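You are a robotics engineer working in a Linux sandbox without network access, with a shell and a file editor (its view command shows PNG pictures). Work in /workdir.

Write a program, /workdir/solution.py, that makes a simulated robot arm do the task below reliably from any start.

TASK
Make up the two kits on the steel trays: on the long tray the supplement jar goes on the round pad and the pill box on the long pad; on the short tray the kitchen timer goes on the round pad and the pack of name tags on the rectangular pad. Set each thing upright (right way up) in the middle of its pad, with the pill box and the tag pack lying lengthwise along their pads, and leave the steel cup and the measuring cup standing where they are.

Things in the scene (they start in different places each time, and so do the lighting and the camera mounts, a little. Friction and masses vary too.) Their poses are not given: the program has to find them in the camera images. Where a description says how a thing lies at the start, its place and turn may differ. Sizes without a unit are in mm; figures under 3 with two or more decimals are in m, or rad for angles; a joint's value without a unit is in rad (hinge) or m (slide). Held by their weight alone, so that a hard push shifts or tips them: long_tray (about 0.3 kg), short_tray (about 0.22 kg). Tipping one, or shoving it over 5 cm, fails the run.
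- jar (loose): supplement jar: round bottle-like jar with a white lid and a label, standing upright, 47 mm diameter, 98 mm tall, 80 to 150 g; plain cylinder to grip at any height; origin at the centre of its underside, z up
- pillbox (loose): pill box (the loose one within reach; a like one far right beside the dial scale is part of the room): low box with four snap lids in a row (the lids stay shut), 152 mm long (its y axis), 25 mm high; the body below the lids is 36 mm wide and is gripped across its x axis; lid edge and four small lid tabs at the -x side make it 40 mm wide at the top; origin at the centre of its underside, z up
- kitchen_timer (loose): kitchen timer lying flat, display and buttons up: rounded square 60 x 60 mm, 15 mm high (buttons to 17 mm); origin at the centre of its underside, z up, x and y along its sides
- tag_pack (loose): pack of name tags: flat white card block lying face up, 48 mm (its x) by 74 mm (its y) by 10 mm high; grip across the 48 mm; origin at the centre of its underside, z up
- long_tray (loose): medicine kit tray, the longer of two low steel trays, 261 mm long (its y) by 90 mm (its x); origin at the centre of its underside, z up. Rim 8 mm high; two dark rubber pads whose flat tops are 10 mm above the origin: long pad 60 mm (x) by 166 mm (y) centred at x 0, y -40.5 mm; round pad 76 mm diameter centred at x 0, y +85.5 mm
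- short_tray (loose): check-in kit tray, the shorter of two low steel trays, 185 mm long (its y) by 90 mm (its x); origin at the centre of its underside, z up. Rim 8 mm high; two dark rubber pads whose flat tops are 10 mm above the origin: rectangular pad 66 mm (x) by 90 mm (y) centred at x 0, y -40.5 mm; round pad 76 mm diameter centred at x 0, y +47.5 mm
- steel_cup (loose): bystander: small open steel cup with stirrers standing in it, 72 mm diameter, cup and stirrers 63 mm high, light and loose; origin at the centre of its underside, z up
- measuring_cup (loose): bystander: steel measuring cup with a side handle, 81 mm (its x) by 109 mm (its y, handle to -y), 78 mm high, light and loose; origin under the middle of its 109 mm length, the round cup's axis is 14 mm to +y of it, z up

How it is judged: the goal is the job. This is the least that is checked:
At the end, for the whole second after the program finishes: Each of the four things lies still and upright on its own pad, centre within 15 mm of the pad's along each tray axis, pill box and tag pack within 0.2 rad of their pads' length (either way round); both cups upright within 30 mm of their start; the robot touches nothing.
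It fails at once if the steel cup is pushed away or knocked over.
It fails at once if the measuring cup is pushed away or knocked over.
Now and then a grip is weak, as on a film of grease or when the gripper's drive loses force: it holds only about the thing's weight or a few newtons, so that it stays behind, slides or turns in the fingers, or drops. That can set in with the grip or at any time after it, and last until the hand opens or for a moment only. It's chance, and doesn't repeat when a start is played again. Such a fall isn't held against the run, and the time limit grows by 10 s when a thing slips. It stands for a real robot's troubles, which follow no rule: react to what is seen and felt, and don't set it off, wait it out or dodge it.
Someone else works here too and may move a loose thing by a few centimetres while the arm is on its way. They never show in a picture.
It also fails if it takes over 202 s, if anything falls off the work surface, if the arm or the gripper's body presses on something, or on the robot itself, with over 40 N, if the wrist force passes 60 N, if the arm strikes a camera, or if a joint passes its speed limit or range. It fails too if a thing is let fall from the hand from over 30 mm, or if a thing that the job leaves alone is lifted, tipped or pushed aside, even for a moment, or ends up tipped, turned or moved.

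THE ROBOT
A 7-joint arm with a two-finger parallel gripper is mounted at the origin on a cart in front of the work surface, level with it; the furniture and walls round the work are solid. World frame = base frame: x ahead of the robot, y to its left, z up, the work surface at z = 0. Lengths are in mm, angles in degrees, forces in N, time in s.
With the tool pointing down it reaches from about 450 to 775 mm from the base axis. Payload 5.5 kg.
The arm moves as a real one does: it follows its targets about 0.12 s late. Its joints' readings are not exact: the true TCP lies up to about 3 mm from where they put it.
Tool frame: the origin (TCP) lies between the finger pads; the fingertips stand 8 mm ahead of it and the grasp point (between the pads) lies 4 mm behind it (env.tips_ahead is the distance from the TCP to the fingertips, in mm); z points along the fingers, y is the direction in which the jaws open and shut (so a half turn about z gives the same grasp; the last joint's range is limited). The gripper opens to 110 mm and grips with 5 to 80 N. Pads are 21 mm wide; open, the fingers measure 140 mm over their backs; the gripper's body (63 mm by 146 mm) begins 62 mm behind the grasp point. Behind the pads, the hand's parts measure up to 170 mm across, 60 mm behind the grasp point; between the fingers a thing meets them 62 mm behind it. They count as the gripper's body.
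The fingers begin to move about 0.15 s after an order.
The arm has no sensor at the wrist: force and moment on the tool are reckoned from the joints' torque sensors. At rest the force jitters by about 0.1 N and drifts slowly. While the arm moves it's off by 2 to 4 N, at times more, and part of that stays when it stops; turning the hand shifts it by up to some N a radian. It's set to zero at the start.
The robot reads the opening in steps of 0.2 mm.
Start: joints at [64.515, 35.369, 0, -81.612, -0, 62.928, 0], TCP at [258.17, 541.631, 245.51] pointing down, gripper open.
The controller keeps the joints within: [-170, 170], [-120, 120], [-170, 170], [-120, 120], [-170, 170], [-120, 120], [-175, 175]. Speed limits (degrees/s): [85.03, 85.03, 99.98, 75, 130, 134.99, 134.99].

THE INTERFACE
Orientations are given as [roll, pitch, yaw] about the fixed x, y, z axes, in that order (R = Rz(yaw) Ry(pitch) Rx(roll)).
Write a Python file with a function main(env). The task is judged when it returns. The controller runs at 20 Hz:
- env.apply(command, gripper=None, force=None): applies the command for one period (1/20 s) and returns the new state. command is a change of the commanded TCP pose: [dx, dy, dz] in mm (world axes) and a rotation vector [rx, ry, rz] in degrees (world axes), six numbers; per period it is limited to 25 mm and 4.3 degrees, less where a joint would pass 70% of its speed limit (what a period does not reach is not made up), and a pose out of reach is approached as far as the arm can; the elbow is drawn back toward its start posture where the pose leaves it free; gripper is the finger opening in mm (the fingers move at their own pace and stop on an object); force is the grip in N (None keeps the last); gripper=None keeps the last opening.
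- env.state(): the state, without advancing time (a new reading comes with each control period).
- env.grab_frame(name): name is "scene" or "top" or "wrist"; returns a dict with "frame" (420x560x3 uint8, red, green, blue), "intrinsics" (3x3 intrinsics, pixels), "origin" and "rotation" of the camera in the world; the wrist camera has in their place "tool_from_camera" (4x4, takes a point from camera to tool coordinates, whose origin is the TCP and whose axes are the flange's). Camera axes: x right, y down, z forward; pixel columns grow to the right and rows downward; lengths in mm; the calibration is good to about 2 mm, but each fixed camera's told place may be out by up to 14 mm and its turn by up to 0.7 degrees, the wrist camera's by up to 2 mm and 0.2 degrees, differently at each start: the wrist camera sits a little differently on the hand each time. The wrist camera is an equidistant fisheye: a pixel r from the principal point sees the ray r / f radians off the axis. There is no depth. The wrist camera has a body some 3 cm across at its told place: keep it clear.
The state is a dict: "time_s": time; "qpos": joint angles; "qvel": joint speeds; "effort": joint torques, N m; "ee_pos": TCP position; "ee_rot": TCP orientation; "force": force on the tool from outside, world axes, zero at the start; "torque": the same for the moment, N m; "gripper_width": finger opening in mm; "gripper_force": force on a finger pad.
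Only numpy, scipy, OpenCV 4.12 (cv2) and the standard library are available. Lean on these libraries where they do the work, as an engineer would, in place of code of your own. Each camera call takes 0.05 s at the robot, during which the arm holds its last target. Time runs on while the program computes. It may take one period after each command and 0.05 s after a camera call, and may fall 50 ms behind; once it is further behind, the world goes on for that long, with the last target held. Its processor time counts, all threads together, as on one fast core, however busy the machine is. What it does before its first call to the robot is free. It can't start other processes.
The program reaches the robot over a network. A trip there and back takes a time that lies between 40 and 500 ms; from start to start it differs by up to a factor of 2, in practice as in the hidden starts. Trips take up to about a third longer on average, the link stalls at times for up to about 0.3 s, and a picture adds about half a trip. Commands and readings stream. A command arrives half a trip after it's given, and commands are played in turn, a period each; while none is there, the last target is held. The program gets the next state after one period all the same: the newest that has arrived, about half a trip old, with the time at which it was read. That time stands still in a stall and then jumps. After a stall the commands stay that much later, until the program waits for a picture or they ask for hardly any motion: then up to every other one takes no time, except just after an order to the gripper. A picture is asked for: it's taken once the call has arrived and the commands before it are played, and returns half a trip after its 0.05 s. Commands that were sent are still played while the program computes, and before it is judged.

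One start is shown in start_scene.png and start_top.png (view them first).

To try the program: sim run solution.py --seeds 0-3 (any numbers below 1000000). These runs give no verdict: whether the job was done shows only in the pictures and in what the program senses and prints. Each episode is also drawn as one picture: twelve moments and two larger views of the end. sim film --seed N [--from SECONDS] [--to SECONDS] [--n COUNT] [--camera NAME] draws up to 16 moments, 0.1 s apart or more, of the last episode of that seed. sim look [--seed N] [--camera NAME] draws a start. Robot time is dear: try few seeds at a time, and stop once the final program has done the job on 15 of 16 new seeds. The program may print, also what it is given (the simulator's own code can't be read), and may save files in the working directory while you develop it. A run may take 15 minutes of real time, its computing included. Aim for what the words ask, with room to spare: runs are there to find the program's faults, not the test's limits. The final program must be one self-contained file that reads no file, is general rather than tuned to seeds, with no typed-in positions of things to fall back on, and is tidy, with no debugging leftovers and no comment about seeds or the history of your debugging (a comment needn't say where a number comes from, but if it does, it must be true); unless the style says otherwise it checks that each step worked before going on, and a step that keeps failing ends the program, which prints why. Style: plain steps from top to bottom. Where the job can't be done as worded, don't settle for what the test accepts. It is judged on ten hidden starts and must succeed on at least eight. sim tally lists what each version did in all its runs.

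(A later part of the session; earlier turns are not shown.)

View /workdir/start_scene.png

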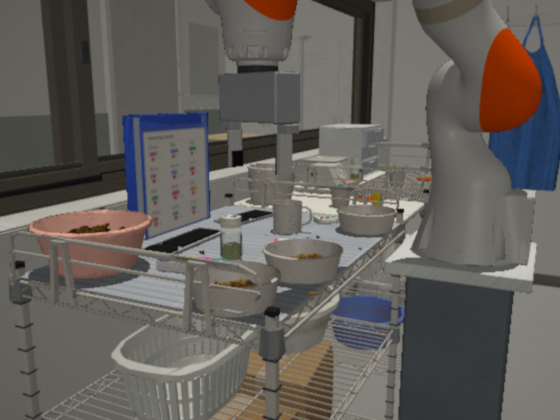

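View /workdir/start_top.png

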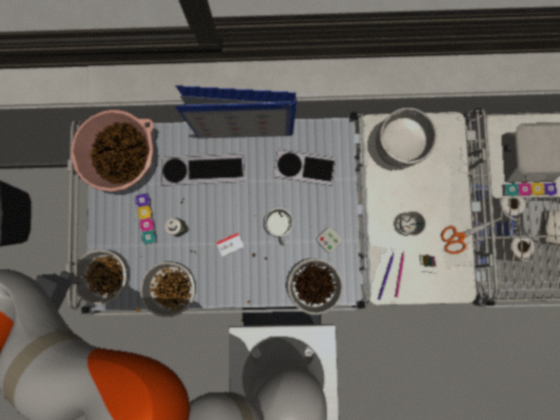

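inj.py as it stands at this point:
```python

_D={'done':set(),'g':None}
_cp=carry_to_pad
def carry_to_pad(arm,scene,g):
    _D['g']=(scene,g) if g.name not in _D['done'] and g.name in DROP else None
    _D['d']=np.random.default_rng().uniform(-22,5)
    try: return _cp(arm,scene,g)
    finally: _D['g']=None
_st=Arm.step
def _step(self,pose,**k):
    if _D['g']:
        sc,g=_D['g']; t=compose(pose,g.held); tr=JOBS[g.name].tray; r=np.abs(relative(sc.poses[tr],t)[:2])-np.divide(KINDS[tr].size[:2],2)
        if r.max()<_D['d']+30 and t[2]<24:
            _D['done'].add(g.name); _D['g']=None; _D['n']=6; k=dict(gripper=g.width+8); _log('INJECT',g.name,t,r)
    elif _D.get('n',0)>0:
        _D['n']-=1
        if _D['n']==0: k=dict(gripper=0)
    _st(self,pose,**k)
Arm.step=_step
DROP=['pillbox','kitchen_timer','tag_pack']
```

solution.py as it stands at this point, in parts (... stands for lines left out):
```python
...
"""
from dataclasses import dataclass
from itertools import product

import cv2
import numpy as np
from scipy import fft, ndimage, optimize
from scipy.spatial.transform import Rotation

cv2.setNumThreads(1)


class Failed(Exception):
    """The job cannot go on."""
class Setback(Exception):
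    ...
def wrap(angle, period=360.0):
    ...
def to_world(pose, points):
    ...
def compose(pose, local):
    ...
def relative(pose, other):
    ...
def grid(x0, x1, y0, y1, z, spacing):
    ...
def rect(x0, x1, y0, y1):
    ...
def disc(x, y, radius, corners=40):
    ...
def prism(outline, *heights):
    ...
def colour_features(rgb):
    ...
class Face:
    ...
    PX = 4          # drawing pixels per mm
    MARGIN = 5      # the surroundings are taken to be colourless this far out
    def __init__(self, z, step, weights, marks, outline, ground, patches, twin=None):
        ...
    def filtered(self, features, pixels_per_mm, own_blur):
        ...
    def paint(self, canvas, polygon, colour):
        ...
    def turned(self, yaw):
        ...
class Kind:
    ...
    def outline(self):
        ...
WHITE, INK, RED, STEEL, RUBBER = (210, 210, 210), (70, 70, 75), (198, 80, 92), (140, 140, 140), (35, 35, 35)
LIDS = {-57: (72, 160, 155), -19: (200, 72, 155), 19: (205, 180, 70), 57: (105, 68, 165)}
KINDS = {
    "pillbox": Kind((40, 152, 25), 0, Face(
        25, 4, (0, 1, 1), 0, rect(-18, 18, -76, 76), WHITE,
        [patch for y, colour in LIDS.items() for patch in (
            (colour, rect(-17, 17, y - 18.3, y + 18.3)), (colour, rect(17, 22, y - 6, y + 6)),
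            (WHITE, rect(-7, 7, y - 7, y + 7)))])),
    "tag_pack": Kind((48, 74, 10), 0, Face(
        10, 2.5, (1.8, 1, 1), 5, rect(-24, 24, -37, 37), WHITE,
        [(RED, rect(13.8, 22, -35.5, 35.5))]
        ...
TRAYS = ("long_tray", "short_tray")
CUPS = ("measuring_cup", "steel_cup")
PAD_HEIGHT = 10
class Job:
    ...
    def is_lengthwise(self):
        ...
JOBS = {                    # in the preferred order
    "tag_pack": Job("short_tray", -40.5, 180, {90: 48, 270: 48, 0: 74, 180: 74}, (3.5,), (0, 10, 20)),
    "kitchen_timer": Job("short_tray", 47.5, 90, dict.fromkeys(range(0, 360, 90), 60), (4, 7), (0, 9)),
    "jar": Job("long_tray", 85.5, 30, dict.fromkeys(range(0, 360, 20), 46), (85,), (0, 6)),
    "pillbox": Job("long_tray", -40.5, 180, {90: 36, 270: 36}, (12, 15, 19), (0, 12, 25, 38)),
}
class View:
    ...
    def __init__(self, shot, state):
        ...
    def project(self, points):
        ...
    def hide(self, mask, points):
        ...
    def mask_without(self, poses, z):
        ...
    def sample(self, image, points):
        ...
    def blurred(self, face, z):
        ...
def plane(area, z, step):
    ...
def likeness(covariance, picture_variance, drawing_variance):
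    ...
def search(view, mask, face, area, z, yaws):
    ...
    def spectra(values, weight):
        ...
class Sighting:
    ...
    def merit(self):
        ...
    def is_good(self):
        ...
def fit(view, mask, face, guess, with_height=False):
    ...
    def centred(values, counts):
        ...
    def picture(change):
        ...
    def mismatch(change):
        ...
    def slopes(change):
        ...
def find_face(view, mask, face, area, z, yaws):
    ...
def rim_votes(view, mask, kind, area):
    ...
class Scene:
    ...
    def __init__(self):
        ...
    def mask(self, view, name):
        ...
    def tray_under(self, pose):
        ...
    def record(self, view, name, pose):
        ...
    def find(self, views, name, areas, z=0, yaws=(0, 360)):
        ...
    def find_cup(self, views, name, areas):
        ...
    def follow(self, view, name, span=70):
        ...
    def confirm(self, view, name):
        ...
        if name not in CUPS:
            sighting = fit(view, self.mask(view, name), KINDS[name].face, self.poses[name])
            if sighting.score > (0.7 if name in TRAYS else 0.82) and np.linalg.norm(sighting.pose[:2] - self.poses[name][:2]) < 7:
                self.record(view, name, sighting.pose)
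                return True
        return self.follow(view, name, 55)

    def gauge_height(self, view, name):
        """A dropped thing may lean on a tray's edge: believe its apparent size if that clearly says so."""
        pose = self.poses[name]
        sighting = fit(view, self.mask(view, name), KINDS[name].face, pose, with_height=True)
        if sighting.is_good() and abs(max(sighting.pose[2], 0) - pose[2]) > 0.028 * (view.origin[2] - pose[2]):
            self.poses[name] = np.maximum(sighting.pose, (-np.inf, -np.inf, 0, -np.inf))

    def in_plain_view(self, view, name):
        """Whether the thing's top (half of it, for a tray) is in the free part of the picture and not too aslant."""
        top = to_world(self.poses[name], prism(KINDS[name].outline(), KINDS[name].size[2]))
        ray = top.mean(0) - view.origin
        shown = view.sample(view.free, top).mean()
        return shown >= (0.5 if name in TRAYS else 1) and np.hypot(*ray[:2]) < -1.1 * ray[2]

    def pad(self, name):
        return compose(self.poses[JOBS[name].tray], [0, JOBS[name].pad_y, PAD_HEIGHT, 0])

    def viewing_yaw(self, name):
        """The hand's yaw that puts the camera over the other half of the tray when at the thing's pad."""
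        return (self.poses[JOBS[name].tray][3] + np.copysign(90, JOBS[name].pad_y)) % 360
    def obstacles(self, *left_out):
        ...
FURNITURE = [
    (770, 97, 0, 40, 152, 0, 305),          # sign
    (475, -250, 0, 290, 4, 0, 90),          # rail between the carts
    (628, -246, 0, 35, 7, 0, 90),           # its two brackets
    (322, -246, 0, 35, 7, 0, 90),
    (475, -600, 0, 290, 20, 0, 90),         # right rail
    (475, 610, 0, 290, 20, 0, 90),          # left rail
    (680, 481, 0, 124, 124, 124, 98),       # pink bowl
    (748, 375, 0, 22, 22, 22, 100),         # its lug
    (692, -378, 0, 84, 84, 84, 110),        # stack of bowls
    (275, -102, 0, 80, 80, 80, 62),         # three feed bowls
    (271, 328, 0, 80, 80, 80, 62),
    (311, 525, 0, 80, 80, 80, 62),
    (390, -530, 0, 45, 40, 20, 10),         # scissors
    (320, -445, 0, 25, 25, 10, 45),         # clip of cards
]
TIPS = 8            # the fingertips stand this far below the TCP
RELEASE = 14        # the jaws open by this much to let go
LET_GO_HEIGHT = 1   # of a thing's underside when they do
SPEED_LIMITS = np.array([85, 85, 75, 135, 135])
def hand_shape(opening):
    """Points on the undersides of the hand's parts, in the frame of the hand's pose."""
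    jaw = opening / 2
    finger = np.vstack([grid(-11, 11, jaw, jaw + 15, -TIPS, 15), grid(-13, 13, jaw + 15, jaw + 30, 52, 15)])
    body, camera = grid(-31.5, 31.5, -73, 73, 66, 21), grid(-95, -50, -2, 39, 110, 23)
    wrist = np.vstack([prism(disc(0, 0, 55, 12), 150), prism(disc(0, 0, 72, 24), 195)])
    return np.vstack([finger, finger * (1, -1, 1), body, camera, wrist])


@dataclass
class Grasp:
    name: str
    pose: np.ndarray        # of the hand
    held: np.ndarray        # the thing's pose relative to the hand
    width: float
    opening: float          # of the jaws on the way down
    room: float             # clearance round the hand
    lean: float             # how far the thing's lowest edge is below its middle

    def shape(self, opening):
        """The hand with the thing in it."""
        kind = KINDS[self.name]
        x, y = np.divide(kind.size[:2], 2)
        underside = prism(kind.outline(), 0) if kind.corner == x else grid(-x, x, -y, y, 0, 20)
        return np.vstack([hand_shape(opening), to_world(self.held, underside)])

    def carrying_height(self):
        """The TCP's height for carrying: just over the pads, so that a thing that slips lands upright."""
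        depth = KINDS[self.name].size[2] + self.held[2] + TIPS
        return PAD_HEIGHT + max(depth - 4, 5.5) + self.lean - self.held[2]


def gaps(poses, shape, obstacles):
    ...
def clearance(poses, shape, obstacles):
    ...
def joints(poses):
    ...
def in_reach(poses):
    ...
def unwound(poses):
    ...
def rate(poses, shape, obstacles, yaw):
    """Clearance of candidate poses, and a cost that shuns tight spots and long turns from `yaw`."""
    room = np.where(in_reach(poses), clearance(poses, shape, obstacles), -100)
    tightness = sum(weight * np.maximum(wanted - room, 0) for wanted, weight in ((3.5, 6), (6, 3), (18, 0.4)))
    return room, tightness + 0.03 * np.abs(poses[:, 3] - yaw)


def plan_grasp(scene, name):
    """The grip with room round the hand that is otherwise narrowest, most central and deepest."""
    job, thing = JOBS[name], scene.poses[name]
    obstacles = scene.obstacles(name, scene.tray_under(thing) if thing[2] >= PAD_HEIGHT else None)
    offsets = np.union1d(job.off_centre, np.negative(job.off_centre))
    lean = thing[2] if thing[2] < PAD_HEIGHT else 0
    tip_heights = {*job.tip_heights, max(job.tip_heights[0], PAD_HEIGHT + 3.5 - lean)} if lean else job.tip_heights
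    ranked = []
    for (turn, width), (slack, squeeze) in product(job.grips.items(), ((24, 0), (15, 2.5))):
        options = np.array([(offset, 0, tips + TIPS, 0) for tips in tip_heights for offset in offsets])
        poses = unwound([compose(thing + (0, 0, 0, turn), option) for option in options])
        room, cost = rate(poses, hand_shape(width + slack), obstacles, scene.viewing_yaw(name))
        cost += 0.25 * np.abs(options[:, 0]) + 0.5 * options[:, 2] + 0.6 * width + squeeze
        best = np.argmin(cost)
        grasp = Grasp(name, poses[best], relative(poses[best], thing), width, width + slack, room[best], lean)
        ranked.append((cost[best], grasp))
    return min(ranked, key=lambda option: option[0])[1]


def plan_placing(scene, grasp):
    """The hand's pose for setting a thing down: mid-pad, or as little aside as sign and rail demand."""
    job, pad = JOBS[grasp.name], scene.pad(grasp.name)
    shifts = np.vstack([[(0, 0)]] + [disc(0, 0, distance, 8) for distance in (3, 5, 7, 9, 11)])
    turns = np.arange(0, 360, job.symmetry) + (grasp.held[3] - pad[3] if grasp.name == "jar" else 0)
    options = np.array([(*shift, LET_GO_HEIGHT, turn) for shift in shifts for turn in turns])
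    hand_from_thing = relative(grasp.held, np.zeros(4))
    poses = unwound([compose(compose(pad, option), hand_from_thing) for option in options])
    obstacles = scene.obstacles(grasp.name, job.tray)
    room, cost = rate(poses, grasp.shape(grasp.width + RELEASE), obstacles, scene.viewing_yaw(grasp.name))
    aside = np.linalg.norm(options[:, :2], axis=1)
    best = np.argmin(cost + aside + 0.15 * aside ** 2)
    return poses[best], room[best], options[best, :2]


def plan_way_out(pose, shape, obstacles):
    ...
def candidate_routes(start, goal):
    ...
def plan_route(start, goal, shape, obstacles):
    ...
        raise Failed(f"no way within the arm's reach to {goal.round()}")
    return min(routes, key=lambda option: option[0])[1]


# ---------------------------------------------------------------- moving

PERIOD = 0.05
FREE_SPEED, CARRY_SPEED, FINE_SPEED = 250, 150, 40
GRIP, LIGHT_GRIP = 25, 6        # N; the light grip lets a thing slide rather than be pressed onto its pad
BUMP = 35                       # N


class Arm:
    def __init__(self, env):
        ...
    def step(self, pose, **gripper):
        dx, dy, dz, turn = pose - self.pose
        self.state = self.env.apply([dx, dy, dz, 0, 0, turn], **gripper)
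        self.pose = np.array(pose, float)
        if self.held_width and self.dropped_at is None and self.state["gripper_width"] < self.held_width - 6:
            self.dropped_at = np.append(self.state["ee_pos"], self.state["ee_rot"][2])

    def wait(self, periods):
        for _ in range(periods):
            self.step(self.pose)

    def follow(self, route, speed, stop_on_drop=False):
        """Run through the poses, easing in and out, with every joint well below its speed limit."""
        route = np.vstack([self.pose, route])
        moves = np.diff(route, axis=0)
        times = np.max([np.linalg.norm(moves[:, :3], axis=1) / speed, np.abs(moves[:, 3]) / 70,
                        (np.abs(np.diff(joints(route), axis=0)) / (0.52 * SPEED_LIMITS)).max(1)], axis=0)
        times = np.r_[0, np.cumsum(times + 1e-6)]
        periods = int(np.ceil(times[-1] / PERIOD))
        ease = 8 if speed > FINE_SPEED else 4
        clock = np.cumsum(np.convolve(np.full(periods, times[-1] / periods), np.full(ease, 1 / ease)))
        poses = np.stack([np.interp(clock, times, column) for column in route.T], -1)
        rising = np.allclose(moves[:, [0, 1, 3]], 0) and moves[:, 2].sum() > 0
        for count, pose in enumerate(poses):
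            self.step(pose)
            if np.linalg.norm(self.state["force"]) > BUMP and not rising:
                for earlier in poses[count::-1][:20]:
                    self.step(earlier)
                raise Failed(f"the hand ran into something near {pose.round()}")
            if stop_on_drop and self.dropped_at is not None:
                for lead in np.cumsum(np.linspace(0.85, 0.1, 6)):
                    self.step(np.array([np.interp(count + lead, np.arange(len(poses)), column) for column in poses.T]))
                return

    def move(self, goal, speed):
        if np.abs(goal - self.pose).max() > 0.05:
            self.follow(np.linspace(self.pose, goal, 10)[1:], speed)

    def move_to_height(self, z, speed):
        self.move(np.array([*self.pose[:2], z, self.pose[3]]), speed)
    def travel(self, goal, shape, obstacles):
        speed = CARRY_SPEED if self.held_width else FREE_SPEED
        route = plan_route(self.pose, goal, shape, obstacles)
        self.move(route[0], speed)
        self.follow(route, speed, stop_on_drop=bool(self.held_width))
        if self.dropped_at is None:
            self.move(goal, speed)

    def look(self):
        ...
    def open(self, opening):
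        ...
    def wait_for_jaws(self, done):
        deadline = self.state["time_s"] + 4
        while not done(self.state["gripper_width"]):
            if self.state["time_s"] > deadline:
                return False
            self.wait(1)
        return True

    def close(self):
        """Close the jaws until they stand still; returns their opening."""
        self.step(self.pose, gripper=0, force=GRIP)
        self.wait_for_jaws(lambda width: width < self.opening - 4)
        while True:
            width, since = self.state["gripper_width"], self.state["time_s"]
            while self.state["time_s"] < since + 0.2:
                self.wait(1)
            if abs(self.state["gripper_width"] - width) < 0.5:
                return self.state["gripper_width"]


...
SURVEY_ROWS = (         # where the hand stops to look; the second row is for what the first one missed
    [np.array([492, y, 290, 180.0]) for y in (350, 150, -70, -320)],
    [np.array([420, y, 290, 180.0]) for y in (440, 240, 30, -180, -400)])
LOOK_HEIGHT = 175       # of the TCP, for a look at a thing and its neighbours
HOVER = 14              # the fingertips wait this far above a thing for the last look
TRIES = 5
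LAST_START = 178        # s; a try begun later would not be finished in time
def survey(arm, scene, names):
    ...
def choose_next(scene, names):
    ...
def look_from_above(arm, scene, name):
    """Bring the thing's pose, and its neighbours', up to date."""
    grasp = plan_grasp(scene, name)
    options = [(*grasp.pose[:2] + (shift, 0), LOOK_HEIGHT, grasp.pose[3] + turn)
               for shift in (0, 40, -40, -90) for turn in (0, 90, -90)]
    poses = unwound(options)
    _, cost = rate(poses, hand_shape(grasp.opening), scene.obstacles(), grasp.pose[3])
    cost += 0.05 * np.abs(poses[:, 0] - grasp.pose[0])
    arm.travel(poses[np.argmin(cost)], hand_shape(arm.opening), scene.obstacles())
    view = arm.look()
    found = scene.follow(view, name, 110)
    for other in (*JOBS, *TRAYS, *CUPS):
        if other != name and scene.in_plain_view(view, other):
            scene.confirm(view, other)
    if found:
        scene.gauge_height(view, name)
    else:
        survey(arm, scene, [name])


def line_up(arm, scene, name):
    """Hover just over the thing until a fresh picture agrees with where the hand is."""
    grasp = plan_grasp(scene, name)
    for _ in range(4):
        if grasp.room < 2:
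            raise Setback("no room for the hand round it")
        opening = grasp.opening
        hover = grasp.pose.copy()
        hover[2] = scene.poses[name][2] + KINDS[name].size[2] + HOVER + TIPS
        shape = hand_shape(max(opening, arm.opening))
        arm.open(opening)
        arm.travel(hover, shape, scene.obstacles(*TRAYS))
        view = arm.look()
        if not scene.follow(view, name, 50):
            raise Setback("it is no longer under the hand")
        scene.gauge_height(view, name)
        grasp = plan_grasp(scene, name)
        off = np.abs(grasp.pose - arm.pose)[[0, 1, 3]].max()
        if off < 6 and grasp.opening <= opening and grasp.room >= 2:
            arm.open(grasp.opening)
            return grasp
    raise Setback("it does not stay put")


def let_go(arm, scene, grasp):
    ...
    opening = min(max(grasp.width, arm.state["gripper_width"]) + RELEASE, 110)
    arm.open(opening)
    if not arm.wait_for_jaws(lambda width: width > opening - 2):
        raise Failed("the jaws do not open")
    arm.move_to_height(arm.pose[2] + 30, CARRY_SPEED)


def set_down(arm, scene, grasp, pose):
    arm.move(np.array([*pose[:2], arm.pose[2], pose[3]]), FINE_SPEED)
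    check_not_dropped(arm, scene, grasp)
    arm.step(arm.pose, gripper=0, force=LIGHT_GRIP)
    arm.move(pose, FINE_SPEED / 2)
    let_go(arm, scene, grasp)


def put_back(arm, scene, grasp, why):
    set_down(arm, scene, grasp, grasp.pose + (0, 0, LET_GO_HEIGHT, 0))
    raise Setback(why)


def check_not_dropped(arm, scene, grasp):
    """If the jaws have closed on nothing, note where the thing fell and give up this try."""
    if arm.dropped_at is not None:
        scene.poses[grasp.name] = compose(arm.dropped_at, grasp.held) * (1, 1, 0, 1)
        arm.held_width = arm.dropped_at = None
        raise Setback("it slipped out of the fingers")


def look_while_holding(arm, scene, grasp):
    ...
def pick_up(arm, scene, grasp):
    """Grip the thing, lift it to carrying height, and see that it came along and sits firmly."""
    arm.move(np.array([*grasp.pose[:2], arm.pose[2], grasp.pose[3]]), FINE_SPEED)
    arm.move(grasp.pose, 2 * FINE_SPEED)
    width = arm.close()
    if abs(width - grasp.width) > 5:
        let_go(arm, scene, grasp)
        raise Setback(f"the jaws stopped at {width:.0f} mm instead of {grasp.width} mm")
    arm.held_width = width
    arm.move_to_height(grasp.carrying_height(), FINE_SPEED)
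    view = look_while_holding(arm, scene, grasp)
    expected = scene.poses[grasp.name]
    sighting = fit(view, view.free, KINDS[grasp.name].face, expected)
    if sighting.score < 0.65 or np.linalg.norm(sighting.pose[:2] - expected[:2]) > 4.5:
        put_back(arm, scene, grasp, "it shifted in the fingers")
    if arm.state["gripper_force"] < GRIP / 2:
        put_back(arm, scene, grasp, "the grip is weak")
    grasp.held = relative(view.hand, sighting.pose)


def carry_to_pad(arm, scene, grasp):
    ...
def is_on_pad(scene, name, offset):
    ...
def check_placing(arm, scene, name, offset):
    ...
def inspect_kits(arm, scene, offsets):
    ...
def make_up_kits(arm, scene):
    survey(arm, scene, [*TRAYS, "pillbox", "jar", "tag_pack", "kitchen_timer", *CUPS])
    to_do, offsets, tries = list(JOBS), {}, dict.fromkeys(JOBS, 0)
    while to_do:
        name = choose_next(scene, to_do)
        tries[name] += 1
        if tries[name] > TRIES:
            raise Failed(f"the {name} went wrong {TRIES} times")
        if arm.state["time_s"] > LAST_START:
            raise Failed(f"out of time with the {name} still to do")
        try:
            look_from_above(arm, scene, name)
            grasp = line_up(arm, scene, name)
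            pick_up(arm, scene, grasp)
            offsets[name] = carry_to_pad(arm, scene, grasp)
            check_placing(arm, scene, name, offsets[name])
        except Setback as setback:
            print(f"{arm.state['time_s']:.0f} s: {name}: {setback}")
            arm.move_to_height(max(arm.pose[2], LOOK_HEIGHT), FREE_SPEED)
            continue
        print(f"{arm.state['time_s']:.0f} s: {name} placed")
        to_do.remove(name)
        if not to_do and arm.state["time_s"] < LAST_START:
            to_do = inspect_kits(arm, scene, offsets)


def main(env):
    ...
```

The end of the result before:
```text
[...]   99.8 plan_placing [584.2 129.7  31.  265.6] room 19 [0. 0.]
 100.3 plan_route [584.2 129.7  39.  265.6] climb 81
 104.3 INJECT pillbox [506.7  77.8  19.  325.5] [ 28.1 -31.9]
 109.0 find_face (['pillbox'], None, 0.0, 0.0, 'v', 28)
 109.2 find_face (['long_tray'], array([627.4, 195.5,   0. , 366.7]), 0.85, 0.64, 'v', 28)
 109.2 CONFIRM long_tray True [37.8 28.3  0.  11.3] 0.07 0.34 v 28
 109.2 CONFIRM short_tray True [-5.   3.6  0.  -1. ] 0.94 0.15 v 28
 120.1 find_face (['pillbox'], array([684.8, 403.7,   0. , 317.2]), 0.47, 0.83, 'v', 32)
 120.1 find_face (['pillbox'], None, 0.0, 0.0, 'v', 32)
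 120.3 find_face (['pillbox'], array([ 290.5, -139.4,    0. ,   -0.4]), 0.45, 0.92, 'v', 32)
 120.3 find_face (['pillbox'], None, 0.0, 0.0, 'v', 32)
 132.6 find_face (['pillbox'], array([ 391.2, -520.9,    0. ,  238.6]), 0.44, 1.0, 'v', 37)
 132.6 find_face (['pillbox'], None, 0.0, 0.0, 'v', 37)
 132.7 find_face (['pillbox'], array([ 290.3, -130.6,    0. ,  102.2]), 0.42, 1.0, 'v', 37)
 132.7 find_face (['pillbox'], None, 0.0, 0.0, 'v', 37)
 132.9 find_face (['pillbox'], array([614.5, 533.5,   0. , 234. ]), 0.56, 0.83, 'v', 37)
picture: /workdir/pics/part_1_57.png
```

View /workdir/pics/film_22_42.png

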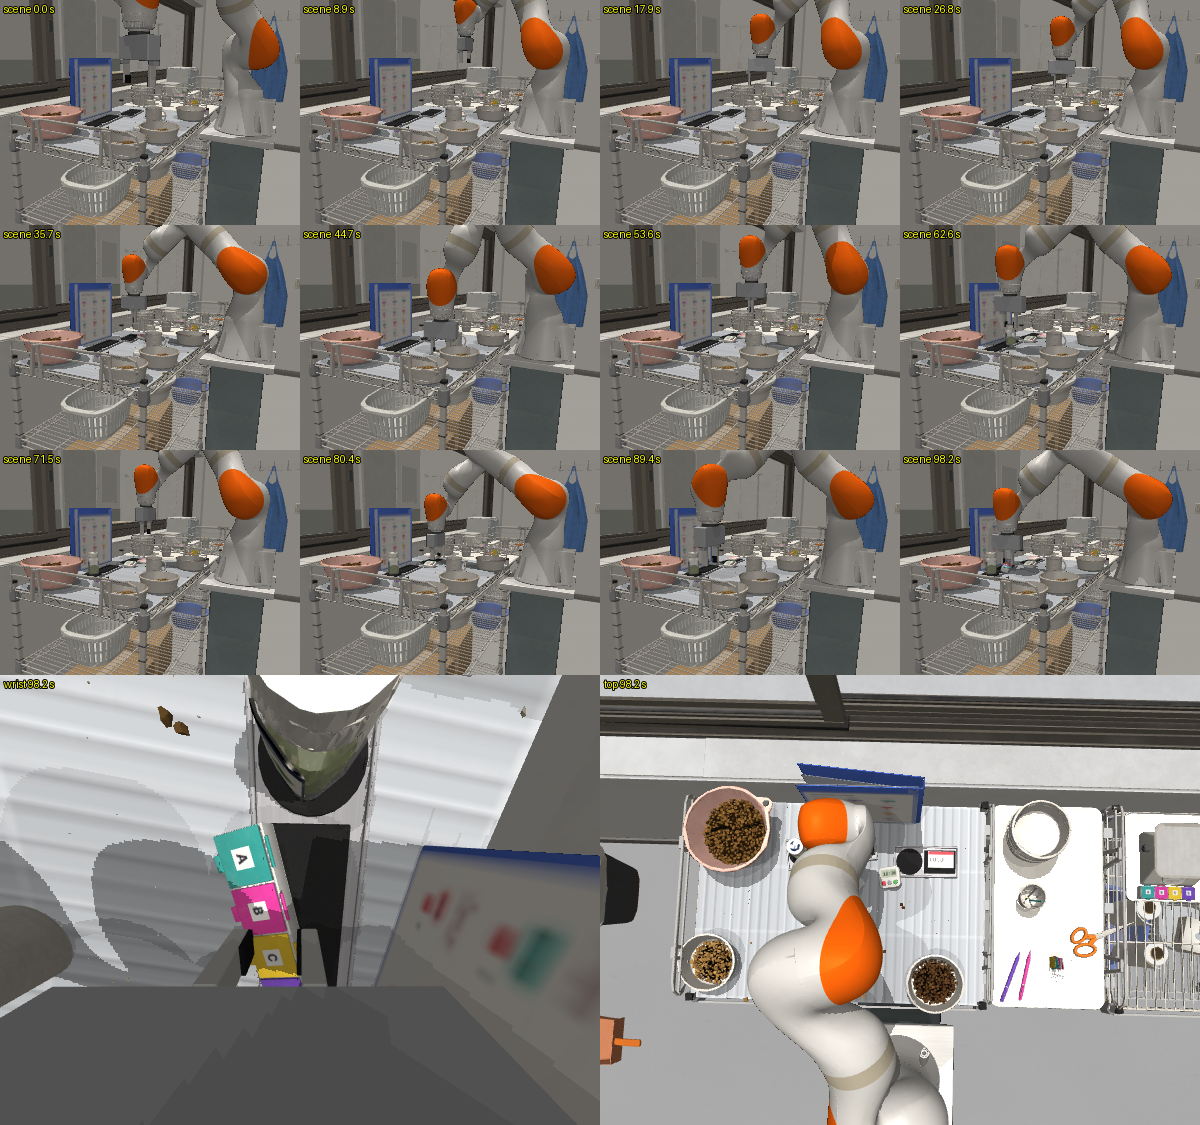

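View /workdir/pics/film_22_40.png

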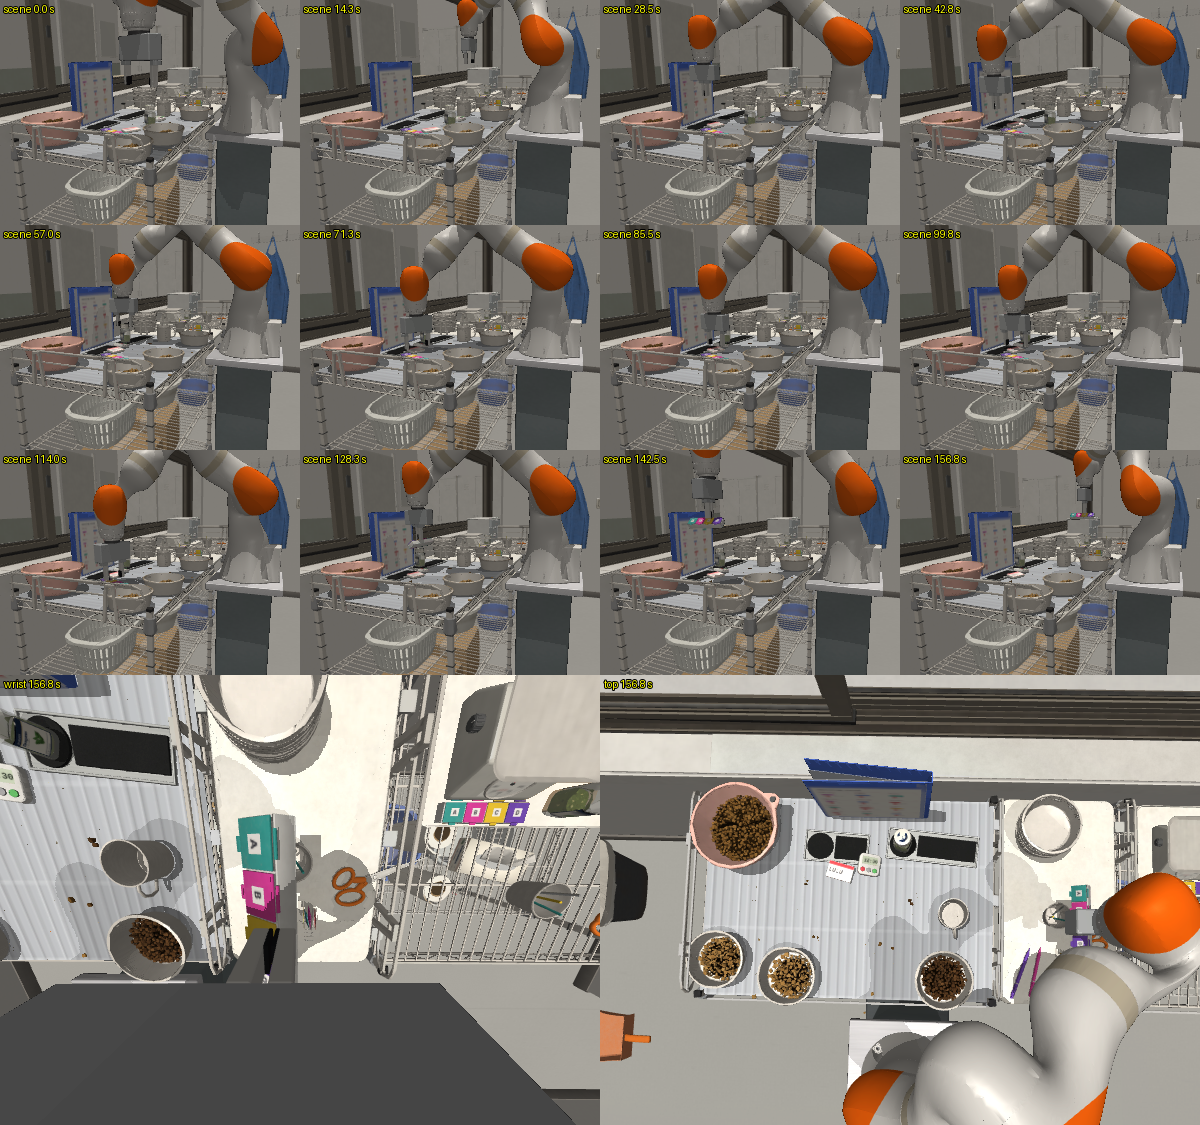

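```bash
cd /workdir; python3 - <<'E'
s=open('solution.py').read()
def R(a,b):
    global s
    assert s.count(a)==1,(s.count(a),a); s=s.replace(a,b)
def B(a,b,new):
    global s
    i=s.index(a); j=s.index(b,i); s=s[:i]+new+s[j:]
B("    def gauge_height","    def in_plain_view",'''    def gauge_height(self, view, name):
        """A dropped thing may lean on a tray's edge or lie on another: its apparent size tells."""
        pose = self.poses[name]
        sighting = fit(view, self.mask(view, name), KINDS[name].face, pose, with_height=True)
        x, y, z, yaw = sighting.pose
        if sighting.is_good() and abs(z - pose[2]) > 0.028 * (view.origin[2] - pose[2]):
            if z < 1.5 * PAD_HEIGHT:
                z = PAD_HEIGHT if z > PAD_HEIGHT / 2 and self.tray_under(sighting.pose) else 0
            self.poses[name] = np.array([x, y, z, yaw])

    def leans_on_tray(self, name):
        pose = self.poses[name]
        return pose[2] == 0 and any(self.tray_under(compose(pose, [x, y, 0, 0])) for x, y in KINDS[name].outline())

''')
R("    lean: float             # how far the thing's lowest edge is below its middle\n","")
B("    def carrying_height","\n\ndef gaps",'''    def depth(self):
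        """How far the fingertips reach below the thing's top."""
        return KINDS[self.name].size[2] + self.held[2] + TIPS

    def carrying_height(self):
        """The TCP's height for carrying: low, yet the fingers pass over the thing if it falls on a tray."""
        return PAD_HEIGHT + KINDS[self.name].size[2] + 6 + TIPS
''')
B("def plan_grasp","def plan_placing",'''def plan_grasp(scene, name, hand=None):
    """The roomy grip that is narrowest, most central and deepest; if `hand` is given, one turned like it."""
    job, thing = JOBS[name], scene.poses[name]
    obstacles = scene.obstacles(name, scene.tray_under(thing) if thing[2] > 0 else None)
    heights = {tips: 0.5 * tips for tips in job.tip_heights}
    if scene.leans_on_tray(name) and job.tip_heights[0] < PAD_HEIGHT:
        heights[PAD_HEIGHT + 3.5] = 30
    offsets = np.union1d(job.off_centre, np.negative(job.off_centre))
    options = np.array([(offset, 0, tips + TIPS, 0) for tips in heights for offset in offsets])
    dislike = np.array([heights[tips] + 0.25 * abs(offset) for tips in heights for offset in offsets])
    ranked = []
    for (turn, width), (slack, squeeze) in product(job.grips.items(), ((24, 0), (15, 2.5))):
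        poses = unwound([compose(thing + (0, 0, 0, turn), option) for option in options])
        room, cost = rate(poses, hand_shape(width + slack), obstacles, scene.viewing_yaw(name))
        cost += dislike + 0.6 * width + squeeze + (0 if hand is None else 0.3 * np.abs(poses[:, 3] - hand[3]))
        best = np.argmin(cost)
        grasp = Grasp(name, poses[best], relative(poses[best], thing), width, width + slack, room[best])
        ranked.append((cost[best], grasp))
    return min(ranked, key=lambda option: option[0])[1]


''')
R("        scene.gauge_height(view, name)\n        grasp = plan_grasp(scene, name)\n","        scene.gauge_height(view, name)\n        grasp = plan_grasp(scene, name, arm.pose)\n")
R("FREE_SPEED, CARRY_SPEED, FINE_SPEED = 250, 150, 40","FREE_SPEED, CARRY_SPEED, FINE_SPEED, CREEP_SPEED = 250, 150, 40, 3")
R("self.held_width - 6:","self.held_width - 3:")
B("    def follow(self, route, speed","    def move(self",'''    def follow(self, route, speed):
        """Run through the poses, easing in and out, with every joint well below its speed limit.

        Stops early if the load is lost; backs off and fails if the hand is pushed hard.
        """
        route = np.vstack([self.pose, route])
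        moves = np.diff(route, axis=0)
        times = np.max([np.linalg.norm(moves[:, :3], axis=1) / speed, np.abs(moves[:, 3]) / 70,
                        (np.abs(np.diff(joints(route), axis=0)) / (0.52 * SPEED_LIMITS)).max(1)], axis=0)
        times = np.r_[0, np.cumsum(times + 1e-6)]
        periods = int(np.ceil(times[-1] / PERIOD))
        ease = 8 if speed > FINE_SPEED else 4
        clock = np.cumsum(np.convolve(np.full(periods, times[-1] / periods), np.full(ease, 1 / ease)))
        poses = interp1d(times, route, axis=0)(np.minimum(clock, times[-1]))
        rising = np.allclose(moves[:, [0, 1, 3]], 0) and moves[:, 2].sum() > 0
        for count, pose in enumerate(poses):
            self.step(pose)
            if self.dropped_at is not None and not rising:
                leads = count + np.cumsum(np.linspace(0.85, 0.1, 6)) * (speed > FINE_SPEED)
                for braking in interp1d(np.arange(len(poses)), poses, axis=0)(np.minimum(leads, len(poses) - 1)):
                    self.step(braking)
                if not self.has_lost_load():
                    self.follow(poses[min(int(leads[-1]) + 1, len(poses) - 1):], speed)
                return
            if np.linalg.norm(self.state["force"]) > BUMP and not rising:
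                for earlier in poses[count::-1][:20]:
                    self.step(earlier)
                raise Failed(f"the hand ran into something near {pose.round()}")

''')
R("from scipy.spatial","from scipy.interpolate import interp1d\nfrom scipy.spatial")
R('''        if np.abs(goal - self.pose).max() > 0.05:
''','''        if np.abs(goal - self.pose).max() > 0.05 and self.dropped_at is None:
''')
R('''        self.follow(route, speed, stop_on_drop=bool(self.held_width))
        if self.dropped_at is None:
            self.move(goal, speed)
''','''        if self.dropped_at is None:
            self.follow(route, speed)
        self.move(goal, speed)
''')
B("    def close(self)","\n\n# ------",'''    def settled_width(self):
        while True:
            width, since = self.state["gripper_width"], self.state["time_s"]
            while self.state["time_s"] < since + 0.2:
                self.wait(1)
            if abs(self.state["gripper_width"] - width) < 0.5:
                return self.state["gripper_width"]

    def close(self):
        """Close the jaws until they stand still; returns their opening."""
        self.step(self.pose, gripper=0, force=GRIP)
        self.wait_for_jaws(lambda width: width < self.opening - 4)
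        return self.settled_width()

    def has_lost_load(self):
        """Whether the jaws have closed on nothing; if they only gave way a little, the load is still there."""
        if self.dropped_at is not None and self.settled_width() > 1.5:
            self.held_width, self.dropped_at = self.state["gripper_width"], None
        return self.dropped_at is not None
''')
R("    if arm.dropped_at is not None:\n        scene.poses","    if arm.has_lost_load():\n        scene.poses")
B("def set_down","def put_back",'''def set_down(arm, scene, grasp, pose):
    """Lower the thing and let go. Should it drop first, the shut fingers must not be driven onto it:
    so the hand creeps until its fingertips are below where the thing's top would then be."""
    arm.move(np.array([*pose[:2], arm.pose[2], pose[3]]), FINE_SPEED)
    tips_at_top = pose[2] - LET_GO_HEIGHT + grasp.depth()
    arm.move_to_height(min(arm.pose[2], tips_at_top + 6), 4 * CREEP_SPEED)
    arm.move_to_height(max(pose[2], tips_at_top - 3), CREEP_SPEED)
    check_not_dropped(arm, scene, grasp)
    arm.step(arm.pose, gripper=0, force=LIGHT_GRIP)
    arm.move(pose, FINE_SPEED / 2)
    check_not_dropped(arm, scene, grasp)
    let_go(arm, scene, grasp)


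''')
R('''    sighting = fit(view, view.free, KINDS[grasp.name].face, expected)
    if sighting.score < 0.65 or np.linalg.norm(sighting.pose[:2] - expected[:2]) > 4.5:''','''    sighting = fit(view, view.free, KINDS[grasp.name].face, expected, with_height=True)
    shift = sighting.pose - expected
    if sighting.score < 0.65 or np.linalg.norm(shift[:2]) > 6 or shift[2] < -5:''')
R("    grasp.held = relative(view.hand, sighting.pose)\n","    grasp.held = relative(view.hand, expected + shift * (1, 1, 0, 1))\n")
R('''            arm.move_to_height(max(arm.pose[2], LOOK_HEIGHT), FREE_SPEED)
            continue''','''            arm.move_to_height(max(arm.pose[2], LOOK_HEIGHT), FREE_SPEED)
            look_from_above(arm, scene, name)
            continue''')
open('solution.py','w').write(s)
E
sed -i "s/t\[2\]<24/t[2]<29.9/; s/uniform(-22,5)/uniform(-25,15)/" inj.py
cat solution.py wrap.py inj.py > dbg_drop.py; sim run dbg_drop.py --seeds 40,42,57
```

```text
seed 40: ran (106.17 s, 9.19 s of it while the program computed)
  peaks (forces smoothed over 0.04 s; joint_speed as a share of its limit): {'wrist_N': 4.04, 'joint_speed': 0.44}
  printed:
    28 s: tag_pack: it slipped out of the fingers
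    47 s: tag_pack: it shifted in the fingers
    67 s: tag_pack: it shifted in the fingers
    85 s: tag_pack: it shifted in the fingers
    102 s: tag_pack: it shifted in the fingers
    Stopped: the tag_pack went wrong 5 times
    data/run_17992160305
seed 42: ran (139.51 s, 10.04 s of it while the program computed)
  peaks (forces smoothed over 0.04 s; joint_speed as a share of its limit): {'wrist_N': 3.59, 'joint_speed': 0.5}
  printed:
    27 s: tag_pack: it slipped out of the fingers
    48 s: tag_pack placed
    62 s: kitchen_timer: it slipped out of the fingers
    84 s: jar placed
    101 s: pillbox: it slipped out of the fingers
    122 s: pillbox placed
    126 s: kitchen_timer: no room for the hand round it
    129 s: kitchen_timer: no room for the hand round it
    133 s: kitchen_timer: no room for the hand round it
    136 s: kitchen_timer: no room for the hand round it
    Stopped: the kitchen_timer went wrong 5 times
    data/run_17992160602
seed 57: ran (147.87 s, 9.02 s of it while the program computed)
  peaks (forces smoothed over 0.04 s; joint_speed as a share of its limit): {'wrist_N': 3.69, 'joint_speed': 0.48}
  printed:
    32 s: tag_pack: it slipped out of the fingers
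    52 s: tag_pack: it shifted in the fingers
    72 s: kitchen_timer: no room for the hand at its pad
    90 s: kitchen_timer: no room for the hand at its pad
    108 s: kitchen_timer: no room for the hand at its pad
    126 s: kitchen_timer: no room for the hand at its pad
    144 s: kitchen_timer: no room for the hand at its pad
    Stopped: the kitchen_timer went wrong 5 times
    data/run_17992160649
seed 40 drawn, picture: /workdir/pics/film_25_40.png
seed 42 drawn, picture: /workdir/pics/film_25_42.png
seed 57 drawn, picture: /workdir/pics/film_25_57.png
3 run
```

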